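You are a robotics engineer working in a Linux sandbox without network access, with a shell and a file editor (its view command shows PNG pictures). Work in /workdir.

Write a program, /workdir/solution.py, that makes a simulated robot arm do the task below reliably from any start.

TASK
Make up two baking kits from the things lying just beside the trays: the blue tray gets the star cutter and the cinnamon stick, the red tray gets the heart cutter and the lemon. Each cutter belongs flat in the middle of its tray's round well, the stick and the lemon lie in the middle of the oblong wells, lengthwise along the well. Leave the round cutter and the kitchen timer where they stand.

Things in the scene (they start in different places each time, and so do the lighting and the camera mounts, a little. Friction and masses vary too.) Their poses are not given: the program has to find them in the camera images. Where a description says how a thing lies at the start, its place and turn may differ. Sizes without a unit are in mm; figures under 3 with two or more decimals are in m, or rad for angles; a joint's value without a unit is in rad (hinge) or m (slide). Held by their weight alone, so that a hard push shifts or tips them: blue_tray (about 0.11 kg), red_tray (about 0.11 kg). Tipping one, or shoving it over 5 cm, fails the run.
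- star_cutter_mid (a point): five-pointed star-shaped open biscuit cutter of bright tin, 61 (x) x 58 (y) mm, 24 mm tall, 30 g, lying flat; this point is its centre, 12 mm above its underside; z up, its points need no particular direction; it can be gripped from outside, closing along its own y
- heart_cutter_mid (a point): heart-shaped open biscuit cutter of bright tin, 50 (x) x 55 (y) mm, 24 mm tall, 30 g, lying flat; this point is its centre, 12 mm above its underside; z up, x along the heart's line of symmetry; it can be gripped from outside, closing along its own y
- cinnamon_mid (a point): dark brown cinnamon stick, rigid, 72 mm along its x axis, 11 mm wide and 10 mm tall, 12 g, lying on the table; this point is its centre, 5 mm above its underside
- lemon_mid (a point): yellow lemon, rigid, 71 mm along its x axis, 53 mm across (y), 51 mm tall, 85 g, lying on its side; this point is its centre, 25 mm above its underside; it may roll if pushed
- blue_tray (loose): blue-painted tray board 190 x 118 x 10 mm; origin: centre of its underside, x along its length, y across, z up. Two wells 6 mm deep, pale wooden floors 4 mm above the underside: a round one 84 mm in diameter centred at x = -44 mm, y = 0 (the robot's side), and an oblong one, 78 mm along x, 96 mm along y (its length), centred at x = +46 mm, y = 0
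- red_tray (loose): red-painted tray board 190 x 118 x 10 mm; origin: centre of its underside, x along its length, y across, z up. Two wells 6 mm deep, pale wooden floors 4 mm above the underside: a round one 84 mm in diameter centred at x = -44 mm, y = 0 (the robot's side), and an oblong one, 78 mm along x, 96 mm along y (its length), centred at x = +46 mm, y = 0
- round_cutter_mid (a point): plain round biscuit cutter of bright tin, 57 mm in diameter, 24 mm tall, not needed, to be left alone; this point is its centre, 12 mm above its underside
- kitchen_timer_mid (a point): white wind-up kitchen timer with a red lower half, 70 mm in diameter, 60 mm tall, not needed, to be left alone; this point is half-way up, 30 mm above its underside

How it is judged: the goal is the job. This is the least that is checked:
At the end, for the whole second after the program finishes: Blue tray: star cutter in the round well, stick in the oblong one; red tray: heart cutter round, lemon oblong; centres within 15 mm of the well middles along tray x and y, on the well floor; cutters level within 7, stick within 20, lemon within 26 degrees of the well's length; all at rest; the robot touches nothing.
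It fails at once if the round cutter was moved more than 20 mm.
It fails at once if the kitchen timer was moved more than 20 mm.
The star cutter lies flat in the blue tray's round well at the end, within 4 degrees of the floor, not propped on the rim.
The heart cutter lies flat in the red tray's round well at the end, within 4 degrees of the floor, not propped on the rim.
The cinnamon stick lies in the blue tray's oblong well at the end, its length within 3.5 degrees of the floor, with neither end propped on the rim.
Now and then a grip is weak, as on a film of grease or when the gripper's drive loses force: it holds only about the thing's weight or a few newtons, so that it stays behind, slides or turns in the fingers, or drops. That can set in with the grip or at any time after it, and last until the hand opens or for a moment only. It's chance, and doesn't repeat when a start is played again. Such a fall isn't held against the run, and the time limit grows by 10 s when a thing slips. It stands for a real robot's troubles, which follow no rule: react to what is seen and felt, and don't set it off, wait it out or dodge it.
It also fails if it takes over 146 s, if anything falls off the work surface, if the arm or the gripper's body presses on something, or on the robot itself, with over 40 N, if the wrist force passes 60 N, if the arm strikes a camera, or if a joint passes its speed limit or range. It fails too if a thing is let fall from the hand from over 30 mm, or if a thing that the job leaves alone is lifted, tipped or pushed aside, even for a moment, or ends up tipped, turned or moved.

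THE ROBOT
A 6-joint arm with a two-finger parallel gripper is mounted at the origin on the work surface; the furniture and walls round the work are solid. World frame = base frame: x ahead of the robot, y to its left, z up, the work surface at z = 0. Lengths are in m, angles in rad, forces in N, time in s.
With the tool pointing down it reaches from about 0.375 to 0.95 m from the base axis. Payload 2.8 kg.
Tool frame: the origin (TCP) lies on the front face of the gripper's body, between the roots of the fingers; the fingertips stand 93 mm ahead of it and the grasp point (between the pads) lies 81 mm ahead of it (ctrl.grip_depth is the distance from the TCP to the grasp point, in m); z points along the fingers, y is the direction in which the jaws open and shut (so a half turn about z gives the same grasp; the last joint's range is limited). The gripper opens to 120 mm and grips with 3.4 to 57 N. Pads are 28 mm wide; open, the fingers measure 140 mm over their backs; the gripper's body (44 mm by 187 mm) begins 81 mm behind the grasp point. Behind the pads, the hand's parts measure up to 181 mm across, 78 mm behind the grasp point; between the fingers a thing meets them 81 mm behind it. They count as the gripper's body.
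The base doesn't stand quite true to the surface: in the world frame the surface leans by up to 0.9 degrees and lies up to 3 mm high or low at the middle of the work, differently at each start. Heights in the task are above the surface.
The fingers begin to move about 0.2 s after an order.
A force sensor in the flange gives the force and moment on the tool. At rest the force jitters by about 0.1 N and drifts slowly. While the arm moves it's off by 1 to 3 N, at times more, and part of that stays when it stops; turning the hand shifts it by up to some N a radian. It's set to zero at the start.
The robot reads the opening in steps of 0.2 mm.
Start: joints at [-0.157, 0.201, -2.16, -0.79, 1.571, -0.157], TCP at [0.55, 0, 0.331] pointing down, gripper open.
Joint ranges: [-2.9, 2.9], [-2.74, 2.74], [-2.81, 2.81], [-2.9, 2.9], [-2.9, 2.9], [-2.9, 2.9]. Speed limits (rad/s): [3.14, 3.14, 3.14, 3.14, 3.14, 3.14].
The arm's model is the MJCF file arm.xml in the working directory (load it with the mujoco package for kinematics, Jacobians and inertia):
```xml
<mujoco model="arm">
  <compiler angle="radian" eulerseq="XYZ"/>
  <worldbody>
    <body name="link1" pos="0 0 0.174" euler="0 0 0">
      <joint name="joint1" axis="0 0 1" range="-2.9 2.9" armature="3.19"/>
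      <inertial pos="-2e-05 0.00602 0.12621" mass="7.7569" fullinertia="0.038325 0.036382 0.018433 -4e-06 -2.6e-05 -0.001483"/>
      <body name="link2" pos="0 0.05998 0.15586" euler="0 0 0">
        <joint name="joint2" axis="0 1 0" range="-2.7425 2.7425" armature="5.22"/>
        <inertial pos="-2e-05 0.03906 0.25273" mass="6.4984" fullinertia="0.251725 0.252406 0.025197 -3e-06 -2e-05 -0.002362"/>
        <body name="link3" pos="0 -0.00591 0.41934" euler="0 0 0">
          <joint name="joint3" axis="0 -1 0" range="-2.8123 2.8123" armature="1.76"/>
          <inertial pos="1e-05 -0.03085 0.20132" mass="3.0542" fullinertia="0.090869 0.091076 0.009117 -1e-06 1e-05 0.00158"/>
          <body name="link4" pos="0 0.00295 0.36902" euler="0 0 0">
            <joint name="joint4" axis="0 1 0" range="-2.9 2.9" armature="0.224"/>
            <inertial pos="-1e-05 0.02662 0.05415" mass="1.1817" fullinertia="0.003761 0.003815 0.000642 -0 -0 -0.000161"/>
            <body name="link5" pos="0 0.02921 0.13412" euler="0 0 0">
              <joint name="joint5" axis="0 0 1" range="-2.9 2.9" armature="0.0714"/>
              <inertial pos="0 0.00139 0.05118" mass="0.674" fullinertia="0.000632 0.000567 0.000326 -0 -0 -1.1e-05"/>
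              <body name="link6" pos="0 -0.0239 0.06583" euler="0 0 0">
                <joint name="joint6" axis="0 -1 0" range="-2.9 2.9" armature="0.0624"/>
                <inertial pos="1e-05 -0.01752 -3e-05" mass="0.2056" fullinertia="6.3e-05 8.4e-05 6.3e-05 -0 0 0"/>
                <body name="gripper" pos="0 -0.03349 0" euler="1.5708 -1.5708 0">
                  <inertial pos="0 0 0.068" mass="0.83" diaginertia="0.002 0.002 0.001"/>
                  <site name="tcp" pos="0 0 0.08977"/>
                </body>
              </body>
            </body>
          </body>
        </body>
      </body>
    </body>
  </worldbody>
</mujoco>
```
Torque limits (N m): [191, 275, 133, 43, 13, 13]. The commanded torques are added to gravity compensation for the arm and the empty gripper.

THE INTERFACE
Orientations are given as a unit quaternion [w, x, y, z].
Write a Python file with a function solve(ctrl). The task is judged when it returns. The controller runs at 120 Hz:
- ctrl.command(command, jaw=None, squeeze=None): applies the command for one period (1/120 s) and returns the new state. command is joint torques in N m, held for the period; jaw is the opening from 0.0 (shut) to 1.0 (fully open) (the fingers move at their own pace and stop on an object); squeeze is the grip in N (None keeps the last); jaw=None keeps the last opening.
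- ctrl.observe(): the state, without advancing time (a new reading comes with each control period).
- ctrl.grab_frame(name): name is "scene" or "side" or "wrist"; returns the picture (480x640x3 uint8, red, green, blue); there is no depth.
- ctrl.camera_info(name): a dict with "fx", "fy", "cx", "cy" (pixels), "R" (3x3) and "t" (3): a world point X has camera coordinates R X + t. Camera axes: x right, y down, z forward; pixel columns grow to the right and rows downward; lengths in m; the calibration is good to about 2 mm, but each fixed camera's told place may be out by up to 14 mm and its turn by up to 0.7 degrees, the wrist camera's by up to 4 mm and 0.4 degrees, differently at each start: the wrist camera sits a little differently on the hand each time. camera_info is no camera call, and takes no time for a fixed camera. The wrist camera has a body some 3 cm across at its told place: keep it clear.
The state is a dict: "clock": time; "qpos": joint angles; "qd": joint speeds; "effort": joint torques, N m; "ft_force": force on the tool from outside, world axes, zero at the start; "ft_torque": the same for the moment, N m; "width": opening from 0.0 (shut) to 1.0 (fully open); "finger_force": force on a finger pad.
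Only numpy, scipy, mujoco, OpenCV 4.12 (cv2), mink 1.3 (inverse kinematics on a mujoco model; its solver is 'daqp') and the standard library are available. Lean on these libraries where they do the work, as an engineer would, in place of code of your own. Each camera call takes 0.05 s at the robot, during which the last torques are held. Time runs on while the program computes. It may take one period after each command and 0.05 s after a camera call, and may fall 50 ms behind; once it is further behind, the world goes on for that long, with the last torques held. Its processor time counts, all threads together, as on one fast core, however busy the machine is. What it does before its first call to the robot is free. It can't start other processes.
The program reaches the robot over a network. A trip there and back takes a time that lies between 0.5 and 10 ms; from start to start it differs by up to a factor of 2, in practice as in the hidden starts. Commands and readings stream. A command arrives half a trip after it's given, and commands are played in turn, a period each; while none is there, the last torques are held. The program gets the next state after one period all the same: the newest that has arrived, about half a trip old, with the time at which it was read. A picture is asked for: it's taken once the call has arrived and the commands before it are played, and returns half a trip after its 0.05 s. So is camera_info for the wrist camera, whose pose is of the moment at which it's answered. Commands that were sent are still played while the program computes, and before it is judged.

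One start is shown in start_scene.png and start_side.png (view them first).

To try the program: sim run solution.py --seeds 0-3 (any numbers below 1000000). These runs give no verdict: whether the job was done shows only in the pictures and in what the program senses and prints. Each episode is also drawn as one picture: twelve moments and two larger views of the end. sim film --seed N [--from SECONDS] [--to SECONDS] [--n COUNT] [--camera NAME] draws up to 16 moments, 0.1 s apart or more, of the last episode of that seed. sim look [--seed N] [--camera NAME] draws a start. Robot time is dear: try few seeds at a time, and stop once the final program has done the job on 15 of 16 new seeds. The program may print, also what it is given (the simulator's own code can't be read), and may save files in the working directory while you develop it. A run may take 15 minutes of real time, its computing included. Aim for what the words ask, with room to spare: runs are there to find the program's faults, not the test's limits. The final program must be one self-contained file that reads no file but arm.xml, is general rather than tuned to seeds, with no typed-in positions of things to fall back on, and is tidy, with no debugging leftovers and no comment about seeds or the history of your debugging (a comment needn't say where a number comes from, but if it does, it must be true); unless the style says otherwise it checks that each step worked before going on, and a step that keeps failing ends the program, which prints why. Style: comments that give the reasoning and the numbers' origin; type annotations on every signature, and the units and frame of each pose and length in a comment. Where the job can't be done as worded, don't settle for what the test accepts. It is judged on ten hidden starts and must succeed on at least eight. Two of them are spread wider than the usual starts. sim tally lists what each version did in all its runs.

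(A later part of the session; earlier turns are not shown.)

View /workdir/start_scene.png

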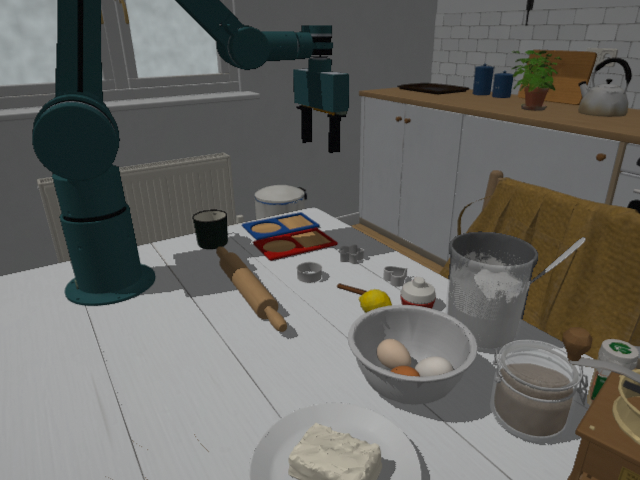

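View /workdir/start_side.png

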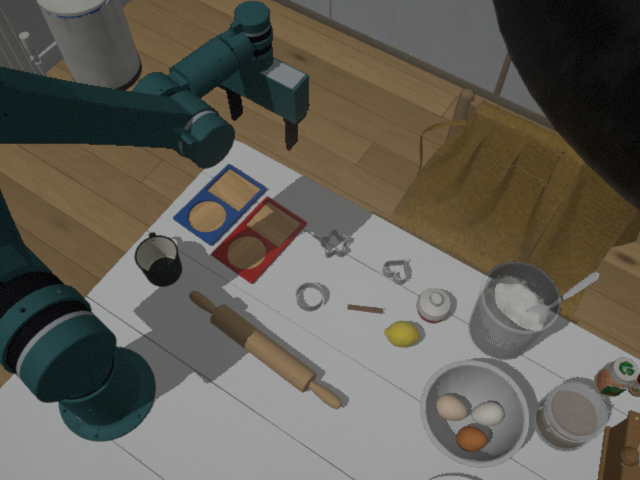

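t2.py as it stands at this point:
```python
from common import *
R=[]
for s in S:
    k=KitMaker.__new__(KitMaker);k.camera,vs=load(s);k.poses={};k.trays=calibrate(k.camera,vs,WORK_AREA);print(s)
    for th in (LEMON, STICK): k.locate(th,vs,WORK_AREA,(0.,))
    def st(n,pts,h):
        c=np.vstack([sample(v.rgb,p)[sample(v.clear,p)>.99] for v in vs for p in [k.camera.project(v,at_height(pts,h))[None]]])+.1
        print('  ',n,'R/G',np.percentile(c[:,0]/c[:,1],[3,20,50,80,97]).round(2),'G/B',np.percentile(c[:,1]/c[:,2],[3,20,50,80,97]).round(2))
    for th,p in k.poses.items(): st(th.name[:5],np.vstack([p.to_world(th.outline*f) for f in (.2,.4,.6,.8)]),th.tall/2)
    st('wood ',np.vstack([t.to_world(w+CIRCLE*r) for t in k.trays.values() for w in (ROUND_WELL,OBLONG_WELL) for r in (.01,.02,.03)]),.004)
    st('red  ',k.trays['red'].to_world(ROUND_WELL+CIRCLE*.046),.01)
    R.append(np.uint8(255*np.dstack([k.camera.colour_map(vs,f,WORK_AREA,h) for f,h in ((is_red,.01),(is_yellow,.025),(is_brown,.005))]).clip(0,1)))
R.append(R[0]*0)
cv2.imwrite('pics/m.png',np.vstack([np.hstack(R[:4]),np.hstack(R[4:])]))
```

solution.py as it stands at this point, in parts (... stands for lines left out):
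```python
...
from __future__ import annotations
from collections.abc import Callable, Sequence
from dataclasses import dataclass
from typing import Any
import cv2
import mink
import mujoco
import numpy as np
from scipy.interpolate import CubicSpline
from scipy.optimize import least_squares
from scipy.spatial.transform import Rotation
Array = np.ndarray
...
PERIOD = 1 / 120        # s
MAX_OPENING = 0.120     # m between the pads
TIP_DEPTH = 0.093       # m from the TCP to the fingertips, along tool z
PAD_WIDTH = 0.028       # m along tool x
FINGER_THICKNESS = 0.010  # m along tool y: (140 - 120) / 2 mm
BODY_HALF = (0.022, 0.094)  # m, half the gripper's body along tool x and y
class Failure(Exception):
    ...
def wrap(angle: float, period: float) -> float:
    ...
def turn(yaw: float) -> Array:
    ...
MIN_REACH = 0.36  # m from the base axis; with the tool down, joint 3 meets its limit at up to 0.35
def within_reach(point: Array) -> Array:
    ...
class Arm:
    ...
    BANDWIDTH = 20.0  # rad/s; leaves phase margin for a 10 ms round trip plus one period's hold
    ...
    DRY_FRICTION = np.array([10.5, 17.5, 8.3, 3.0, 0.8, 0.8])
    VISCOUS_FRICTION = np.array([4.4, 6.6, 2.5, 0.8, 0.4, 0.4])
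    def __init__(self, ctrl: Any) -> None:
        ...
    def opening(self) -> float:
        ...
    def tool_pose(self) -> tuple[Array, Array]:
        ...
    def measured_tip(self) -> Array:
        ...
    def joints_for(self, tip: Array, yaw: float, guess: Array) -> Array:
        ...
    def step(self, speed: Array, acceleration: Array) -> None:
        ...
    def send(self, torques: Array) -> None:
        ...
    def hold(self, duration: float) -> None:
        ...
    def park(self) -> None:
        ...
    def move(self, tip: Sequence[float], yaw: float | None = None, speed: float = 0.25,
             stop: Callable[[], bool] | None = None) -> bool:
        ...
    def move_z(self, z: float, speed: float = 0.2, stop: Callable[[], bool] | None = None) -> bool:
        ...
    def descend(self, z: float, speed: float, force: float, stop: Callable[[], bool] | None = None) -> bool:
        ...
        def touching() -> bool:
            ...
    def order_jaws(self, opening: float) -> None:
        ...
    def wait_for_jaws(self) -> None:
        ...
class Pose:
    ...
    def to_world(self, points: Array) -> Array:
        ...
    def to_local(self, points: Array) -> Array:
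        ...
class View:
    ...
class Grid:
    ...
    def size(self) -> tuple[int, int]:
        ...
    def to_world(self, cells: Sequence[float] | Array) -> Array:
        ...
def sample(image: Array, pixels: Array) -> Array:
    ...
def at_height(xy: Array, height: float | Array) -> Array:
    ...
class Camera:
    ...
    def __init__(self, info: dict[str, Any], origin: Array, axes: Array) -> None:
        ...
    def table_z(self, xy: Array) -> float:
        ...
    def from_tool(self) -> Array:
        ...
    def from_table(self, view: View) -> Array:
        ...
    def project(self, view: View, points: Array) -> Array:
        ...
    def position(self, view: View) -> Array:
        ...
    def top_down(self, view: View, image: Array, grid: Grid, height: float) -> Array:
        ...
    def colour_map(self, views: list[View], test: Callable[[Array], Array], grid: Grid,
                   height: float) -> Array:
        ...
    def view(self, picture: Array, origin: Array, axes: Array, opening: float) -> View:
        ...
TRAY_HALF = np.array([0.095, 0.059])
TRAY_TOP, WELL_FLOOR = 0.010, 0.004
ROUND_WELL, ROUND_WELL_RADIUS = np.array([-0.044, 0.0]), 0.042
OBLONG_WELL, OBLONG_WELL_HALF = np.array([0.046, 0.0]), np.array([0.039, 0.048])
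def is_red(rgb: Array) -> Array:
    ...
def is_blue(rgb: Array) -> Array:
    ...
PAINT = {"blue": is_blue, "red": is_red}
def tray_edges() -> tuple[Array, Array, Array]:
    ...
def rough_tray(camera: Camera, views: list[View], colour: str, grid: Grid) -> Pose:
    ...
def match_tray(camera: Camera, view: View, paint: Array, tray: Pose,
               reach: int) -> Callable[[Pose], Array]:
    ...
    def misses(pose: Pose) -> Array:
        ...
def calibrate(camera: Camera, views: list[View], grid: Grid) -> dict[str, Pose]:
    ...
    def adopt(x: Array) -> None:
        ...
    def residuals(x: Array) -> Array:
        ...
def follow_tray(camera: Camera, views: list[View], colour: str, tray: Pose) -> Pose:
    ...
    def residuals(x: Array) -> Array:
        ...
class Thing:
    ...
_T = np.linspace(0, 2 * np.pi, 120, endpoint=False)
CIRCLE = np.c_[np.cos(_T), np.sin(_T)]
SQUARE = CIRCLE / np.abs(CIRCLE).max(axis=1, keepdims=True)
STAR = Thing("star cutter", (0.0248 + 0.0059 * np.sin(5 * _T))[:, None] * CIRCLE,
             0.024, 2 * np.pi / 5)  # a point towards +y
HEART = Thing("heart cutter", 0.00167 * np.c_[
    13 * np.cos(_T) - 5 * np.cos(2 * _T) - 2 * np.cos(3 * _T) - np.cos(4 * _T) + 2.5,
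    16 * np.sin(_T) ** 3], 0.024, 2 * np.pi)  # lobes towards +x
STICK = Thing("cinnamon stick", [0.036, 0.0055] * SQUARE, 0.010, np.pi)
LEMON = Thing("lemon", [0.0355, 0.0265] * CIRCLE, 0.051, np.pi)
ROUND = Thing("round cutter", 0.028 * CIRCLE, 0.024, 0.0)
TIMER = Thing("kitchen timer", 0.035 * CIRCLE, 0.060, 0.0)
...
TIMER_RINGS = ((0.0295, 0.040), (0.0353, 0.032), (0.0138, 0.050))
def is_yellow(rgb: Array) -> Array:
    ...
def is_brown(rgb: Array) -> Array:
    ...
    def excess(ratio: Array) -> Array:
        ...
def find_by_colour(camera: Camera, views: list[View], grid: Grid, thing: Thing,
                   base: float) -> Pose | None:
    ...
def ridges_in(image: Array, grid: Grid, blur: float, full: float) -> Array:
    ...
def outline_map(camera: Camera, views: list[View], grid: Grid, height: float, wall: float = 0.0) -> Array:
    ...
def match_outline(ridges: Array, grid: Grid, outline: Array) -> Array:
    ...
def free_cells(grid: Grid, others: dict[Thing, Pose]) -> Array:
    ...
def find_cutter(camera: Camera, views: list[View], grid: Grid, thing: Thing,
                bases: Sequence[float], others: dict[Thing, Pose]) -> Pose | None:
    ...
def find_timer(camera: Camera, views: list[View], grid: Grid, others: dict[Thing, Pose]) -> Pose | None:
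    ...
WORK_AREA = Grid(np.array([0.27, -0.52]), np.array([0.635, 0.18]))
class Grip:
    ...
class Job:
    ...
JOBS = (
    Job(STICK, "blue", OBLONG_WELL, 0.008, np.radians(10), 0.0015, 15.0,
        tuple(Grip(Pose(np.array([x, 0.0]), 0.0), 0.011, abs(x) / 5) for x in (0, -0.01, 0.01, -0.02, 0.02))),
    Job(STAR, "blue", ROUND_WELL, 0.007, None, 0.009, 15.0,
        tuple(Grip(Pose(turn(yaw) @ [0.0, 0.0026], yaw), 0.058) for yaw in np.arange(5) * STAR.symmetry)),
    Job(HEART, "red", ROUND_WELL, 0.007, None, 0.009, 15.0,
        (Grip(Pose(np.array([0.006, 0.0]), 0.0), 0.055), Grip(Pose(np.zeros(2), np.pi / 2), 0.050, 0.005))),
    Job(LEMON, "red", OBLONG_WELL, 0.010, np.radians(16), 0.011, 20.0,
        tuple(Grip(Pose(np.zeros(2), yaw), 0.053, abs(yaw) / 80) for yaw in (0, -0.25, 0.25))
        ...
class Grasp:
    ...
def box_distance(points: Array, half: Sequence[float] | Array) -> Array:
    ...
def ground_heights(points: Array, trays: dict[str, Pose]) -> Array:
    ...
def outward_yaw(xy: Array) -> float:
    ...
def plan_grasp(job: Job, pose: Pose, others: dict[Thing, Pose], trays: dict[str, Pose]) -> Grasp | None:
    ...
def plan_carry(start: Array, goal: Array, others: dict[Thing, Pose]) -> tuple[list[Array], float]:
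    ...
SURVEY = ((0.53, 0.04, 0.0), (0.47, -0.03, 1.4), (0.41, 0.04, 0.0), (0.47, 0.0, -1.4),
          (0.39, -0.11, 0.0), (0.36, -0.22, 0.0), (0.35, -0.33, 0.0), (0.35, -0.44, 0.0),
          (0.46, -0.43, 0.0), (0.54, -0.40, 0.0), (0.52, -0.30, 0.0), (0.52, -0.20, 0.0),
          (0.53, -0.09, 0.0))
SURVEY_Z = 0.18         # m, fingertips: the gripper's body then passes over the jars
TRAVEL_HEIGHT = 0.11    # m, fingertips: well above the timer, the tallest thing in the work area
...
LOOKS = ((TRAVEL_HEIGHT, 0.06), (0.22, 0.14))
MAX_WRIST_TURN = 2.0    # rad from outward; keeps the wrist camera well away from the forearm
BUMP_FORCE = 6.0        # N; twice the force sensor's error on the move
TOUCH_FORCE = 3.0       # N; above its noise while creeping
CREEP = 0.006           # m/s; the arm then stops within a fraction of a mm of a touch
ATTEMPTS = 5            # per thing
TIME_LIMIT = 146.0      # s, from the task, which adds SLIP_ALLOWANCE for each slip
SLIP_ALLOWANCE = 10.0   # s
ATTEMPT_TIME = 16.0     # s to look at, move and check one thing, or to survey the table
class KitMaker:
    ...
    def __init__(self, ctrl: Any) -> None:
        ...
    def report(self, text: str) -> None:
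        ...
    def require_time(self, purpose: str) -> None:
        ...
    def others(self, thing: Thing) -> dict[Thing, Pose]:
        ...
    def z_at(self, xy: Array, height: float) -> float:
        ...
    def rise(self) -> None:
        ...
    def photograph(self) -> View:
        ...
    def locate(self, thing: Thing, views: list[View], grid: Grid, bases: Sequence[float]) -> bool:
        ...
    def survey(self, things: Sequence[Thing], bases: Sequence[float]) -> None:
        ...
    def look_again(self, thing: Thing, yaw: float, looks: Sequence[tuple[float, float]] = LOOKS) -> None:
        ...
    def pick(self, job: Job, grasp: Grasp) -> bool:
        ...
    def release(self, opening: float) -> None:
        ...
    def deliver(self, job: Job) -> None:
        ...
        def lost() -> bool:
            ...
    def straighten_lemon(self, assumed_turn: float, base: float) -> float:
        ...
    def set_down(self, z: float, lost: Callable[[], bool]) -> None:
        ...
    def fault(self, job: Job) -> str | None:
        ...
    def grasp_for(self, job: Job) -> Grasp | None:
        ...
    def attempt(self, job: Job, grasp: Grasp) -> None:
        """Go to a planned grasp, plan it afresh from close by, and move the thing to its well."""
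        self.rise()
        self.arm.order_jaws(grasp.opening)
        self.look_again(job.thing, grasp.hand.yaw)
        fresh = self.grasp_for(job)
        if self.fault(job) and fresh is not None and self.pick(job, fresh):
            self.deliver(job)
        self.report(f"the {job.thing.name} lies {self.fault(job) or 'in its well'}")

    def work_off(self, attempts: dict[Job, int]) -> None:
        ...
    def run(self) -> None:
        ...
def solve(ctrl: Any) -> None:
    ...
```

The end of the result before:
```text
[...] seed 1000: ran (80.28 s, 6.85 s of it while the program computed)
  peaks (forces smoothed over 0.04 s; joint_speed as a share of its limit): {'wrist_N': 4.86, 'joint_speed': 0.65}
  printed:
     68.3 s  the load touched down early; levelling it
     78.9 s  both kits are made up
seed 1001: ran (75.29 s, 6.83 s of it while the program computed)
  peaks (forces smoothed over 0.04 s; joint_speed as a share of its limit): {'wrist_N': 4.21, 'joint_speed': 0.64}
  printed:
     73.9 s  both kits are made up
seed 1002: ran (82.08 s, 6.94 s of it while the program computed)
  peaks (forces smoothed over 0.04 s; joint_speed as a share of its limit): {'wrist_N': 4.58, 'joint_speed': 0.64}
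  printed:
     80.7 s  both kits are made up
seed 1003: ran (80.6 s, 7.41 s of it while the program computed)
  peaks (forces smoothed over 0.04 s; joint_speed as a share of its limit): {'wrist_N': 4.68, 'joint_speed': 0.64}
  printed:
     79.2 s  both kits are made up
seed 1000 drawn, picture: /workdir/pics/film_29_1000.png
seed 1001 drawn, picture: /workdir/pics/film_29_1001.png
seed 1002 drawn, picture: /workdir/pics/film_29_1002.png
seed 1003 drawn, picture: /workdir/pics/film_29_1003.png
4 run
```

```bash
cd /workdir; sim run solution.py --seeds 1004-1009 | tee f2.log | grep -v -e 'in its well' -e printed -e drawn | sed 's/peaks.*: {/{/'
cat > ends.py <<'E'
import re,sys,cv2,numpy as np
I=[]
for f in sys.argv[1:]:
    for s,p in re.findall(r'seed (\d+) drawn, picture: (\S+)',open(f).read()):
        I.append(cv2.putText(cv2.resize(cv2.imread(p)[675:],(1000,375),interpolation=cv2.INTER_AREA),s,(510,360),0,1,(0,0,255),2))
cv2.imwrite('pics/m.png',np.vstack([np.hstack(I[i:i+2]) for i in range(0,len(I),2)]))
E
python3 ends.py f1.log f2.log
```

View /workdir/pics/m.png

```text
seed 1004: ran (82.48 s, 6.88 s of it while the program computed)
  {'wrist_N': 4.4, 'joint_speed': 0.64}
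     81.1 s  both kits are made up
seed 1005: ran (76.39 s, 6.95 s of it while the program computed)
  {'wrist_N': 4.29, 'joint_speed': 0.64}
     75.0 s  both kits are made up
seed 1006: ran (81.75 s, 7.15 s of it while the program computed)
  {'wrist_N': 4.94, 'joint_speed': 0.64}
     80.4 s  both kits are made up
seed 1007: ran (84.28 s, 7.29 s of it while the program computed)
  {'wrist_N': 3.54, 'joint_speed': 0.65}
     82.9 s  both kits are made up
seed 1008: ran (81.65 s, 6.88 s of it while the program computed)
  {'wrist_N': 4.17, 'joint_speed': 0.64}
     80.3 s  both kits are made up
seed 1009: ran (78.49 s, 7.21 s of it while the program computed)
  {'wrist_N': 4.36, 'joint_speed': 0.64}
     77.1 s  both kits are made up
6 run
```

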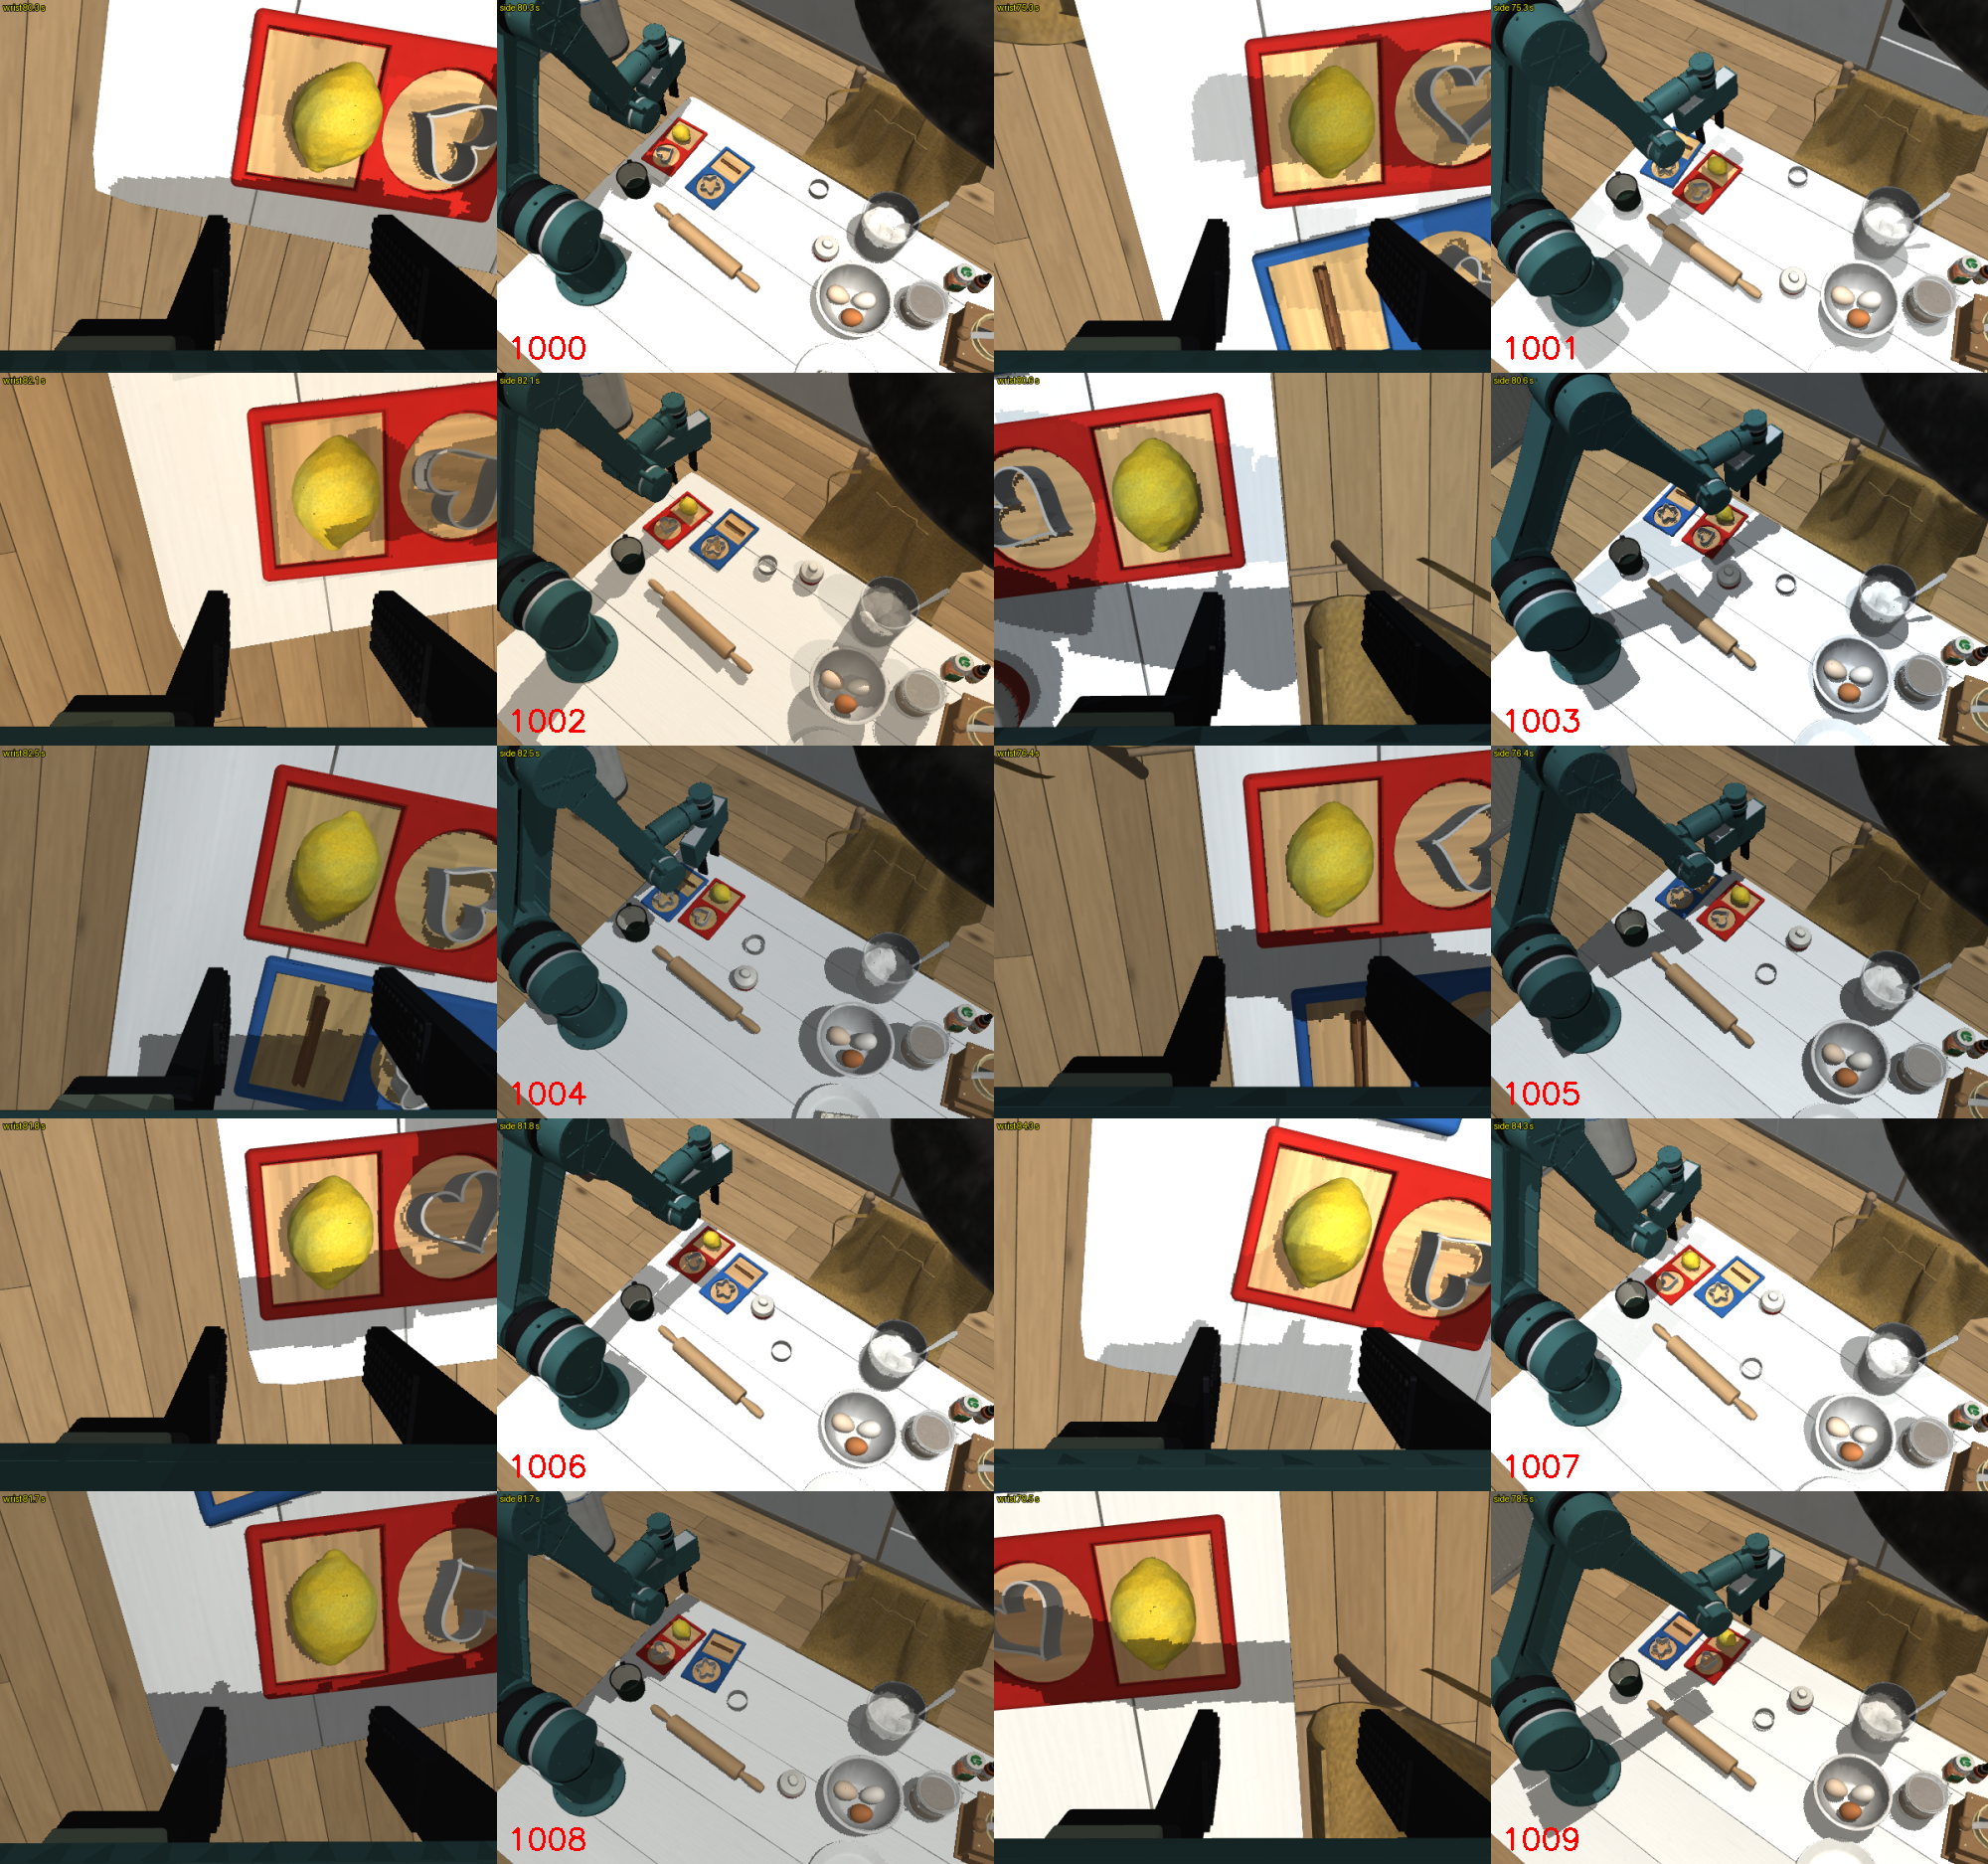

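```bash
cd /workdir; sim run solution.py --seeds 1010-1015 | tee f3.log | grep -v -e 'in its well' -e printed -e drawn | sed 's/peaks.*: {/{/'; python3 ends.py f3.log; sim tally | tail -20
```

View /workdir/pics/m.png

```text
seed 1010: ran (79.63 s, 6.99 s of it while the program computed)
  {'wrist_N': 3.34, 'joint_speed': 0.64}
     78.2 s  both kits are made up
seed 1011: ran (85.37 s, 7.13 s of it while the program computed)
  {'wrist_N': 4.73, 'joint_speed': 0.64}
     84.0 s  both kits are made up
seed 1012: ran (79.44 s, 6.92 s of it while the program computed)
  {'wrist_N': 3.94, 'joint_speed': 0.65}
     78.1 s  both kits are made up
seed 1013: ran (78.33 s, 7.04 s of it while the program computed)
  {'wrist_N': 4.59, 'joint_speed': 0.64}
     77.0 s  both kits are made up
seed 1014: ran (79.26 s, 6.76 s of it while the program computed)
  {'wrist_N': 3.33, 'joint_speed': 0.64}
     77.9 s  both kits are made up
seed 1015: ran (78.63 s, 7.06 s of it while the program computed)
  {'wrist_N': 8.55, 'joint_speed': 0.64}
     77.2 s  both kits are made up
6 run
version 1, probe.py: 1 runs, on seeds 1; peak wrist force 1 N, highest fall 0 mm, largest shift of a thing to be left alone 0 mm
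version 2, probe.py: 4 runs, on seeds 1-4; peak wrist force 2 N, highest fall 0 mm, largest shift of a thing to be left alone 0 mm
version 3, probe.py: 6 runs, on seeds 10,18,20,23,25,33; peak wrist force 2 N, highest fall 0 mm, largest shift of a thing to be left alone 0 mm
version 4, dev.py: 2 runs, on seeds 1,20; peak wrist force 4 N, highest fall 0 mm, largest shift of a thing to be left alone 0 mm
version 5, dev.py: 6 runs, on seeds 11,18,22,25,30,35; peak wrist force 6 N, highest fall 0 mm, largest shift of a thing to be left alone 0 mm
version 6, drop.py: 3 runs, on seeds 12-13,35; peak wrist force 17 N, highest fall 62 mm, largest shift of a thing to be left alone 0 mm
version 7, fb.py: 2 runs, on seeds 14-15; peak wrist force 33 N, highest fall 0 mm, largest shift of a thing to be left alone 0 mm
version 8, drop.py: 1 runs, on seeds 12; peak wrist force 3 N, highest fall 53 mm, largest shift of a thing to be left alone 0 mm
version 9, solution.py as it stands: 16 runs, on seeds 1000-1015; peak wrist force 9 N, highest fall 0 mm, largest shift of a thing to be left alone 0 mm
```

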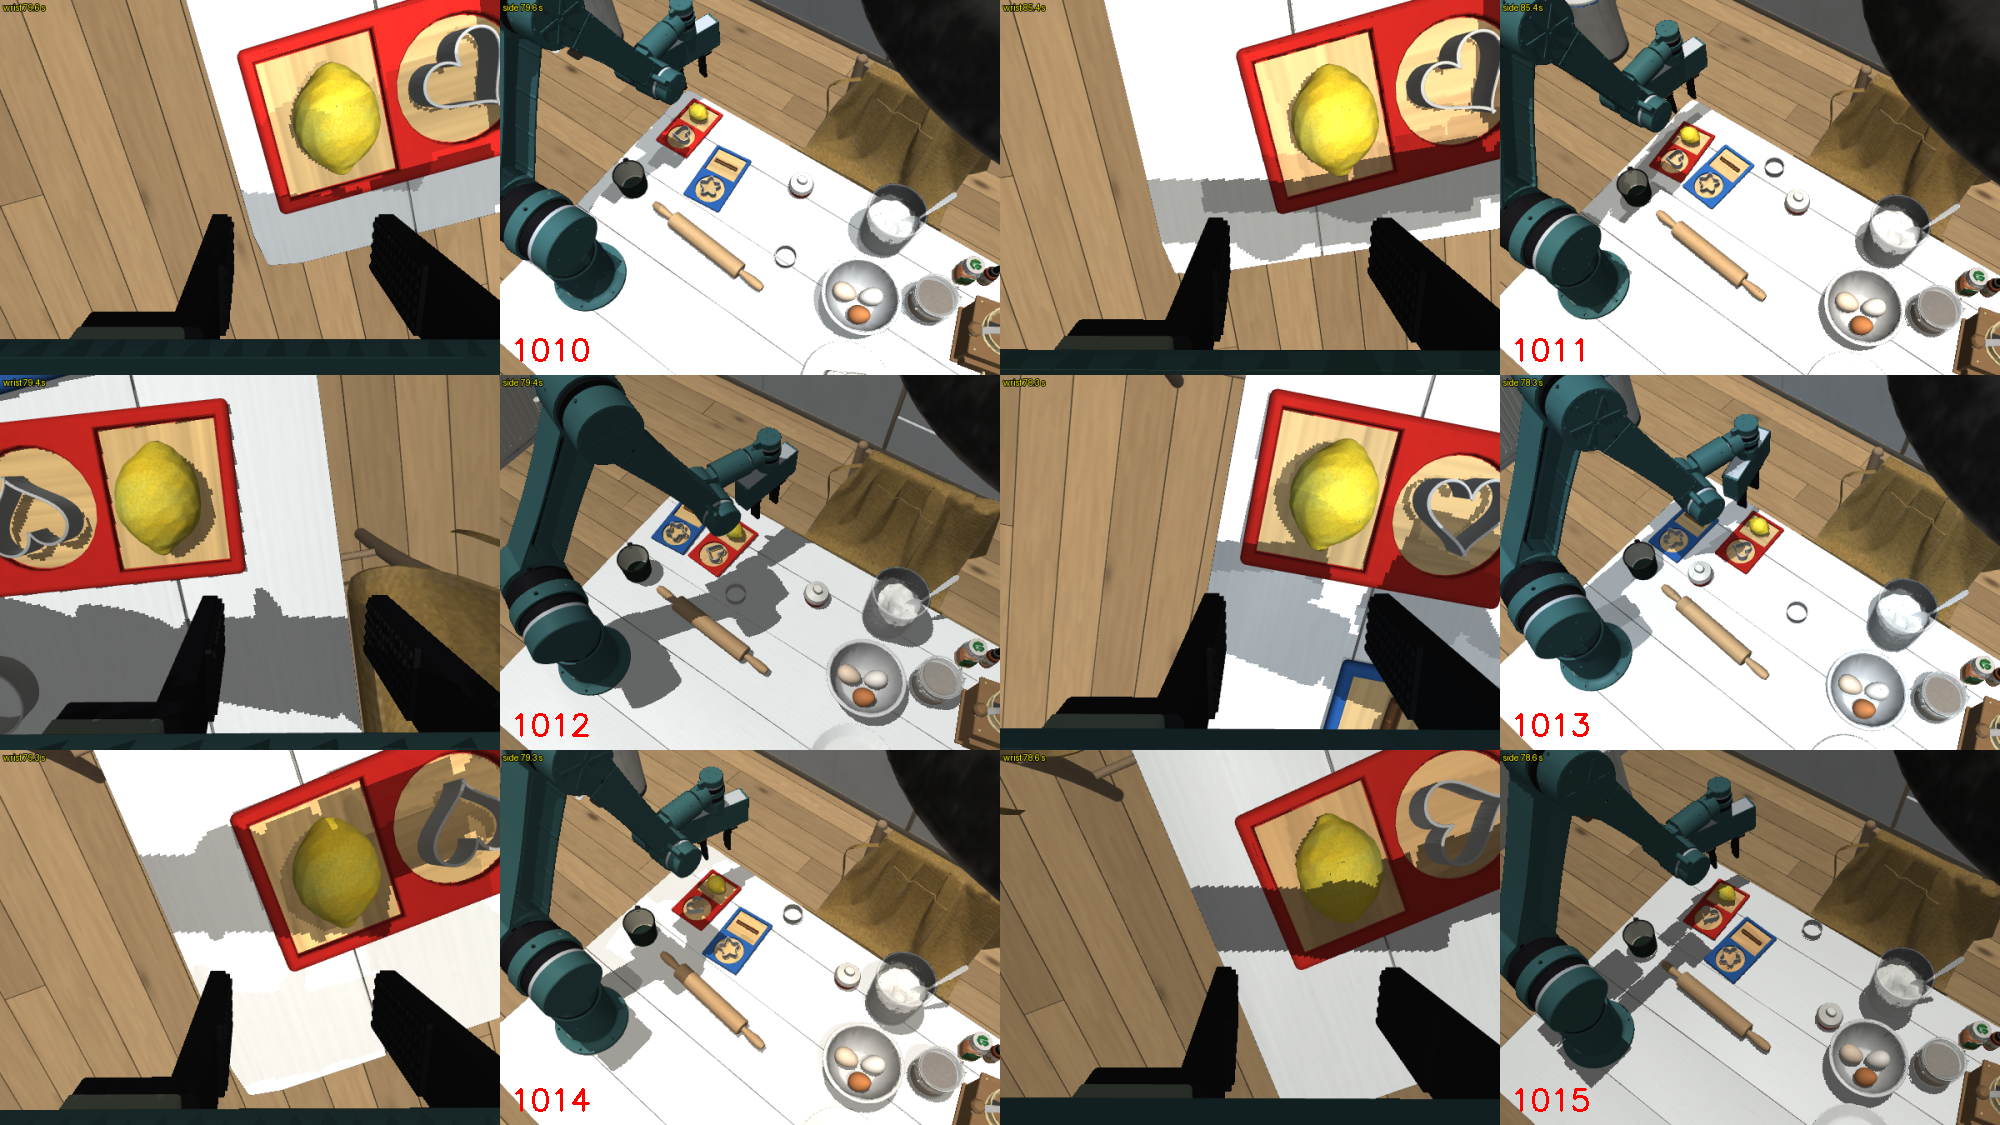

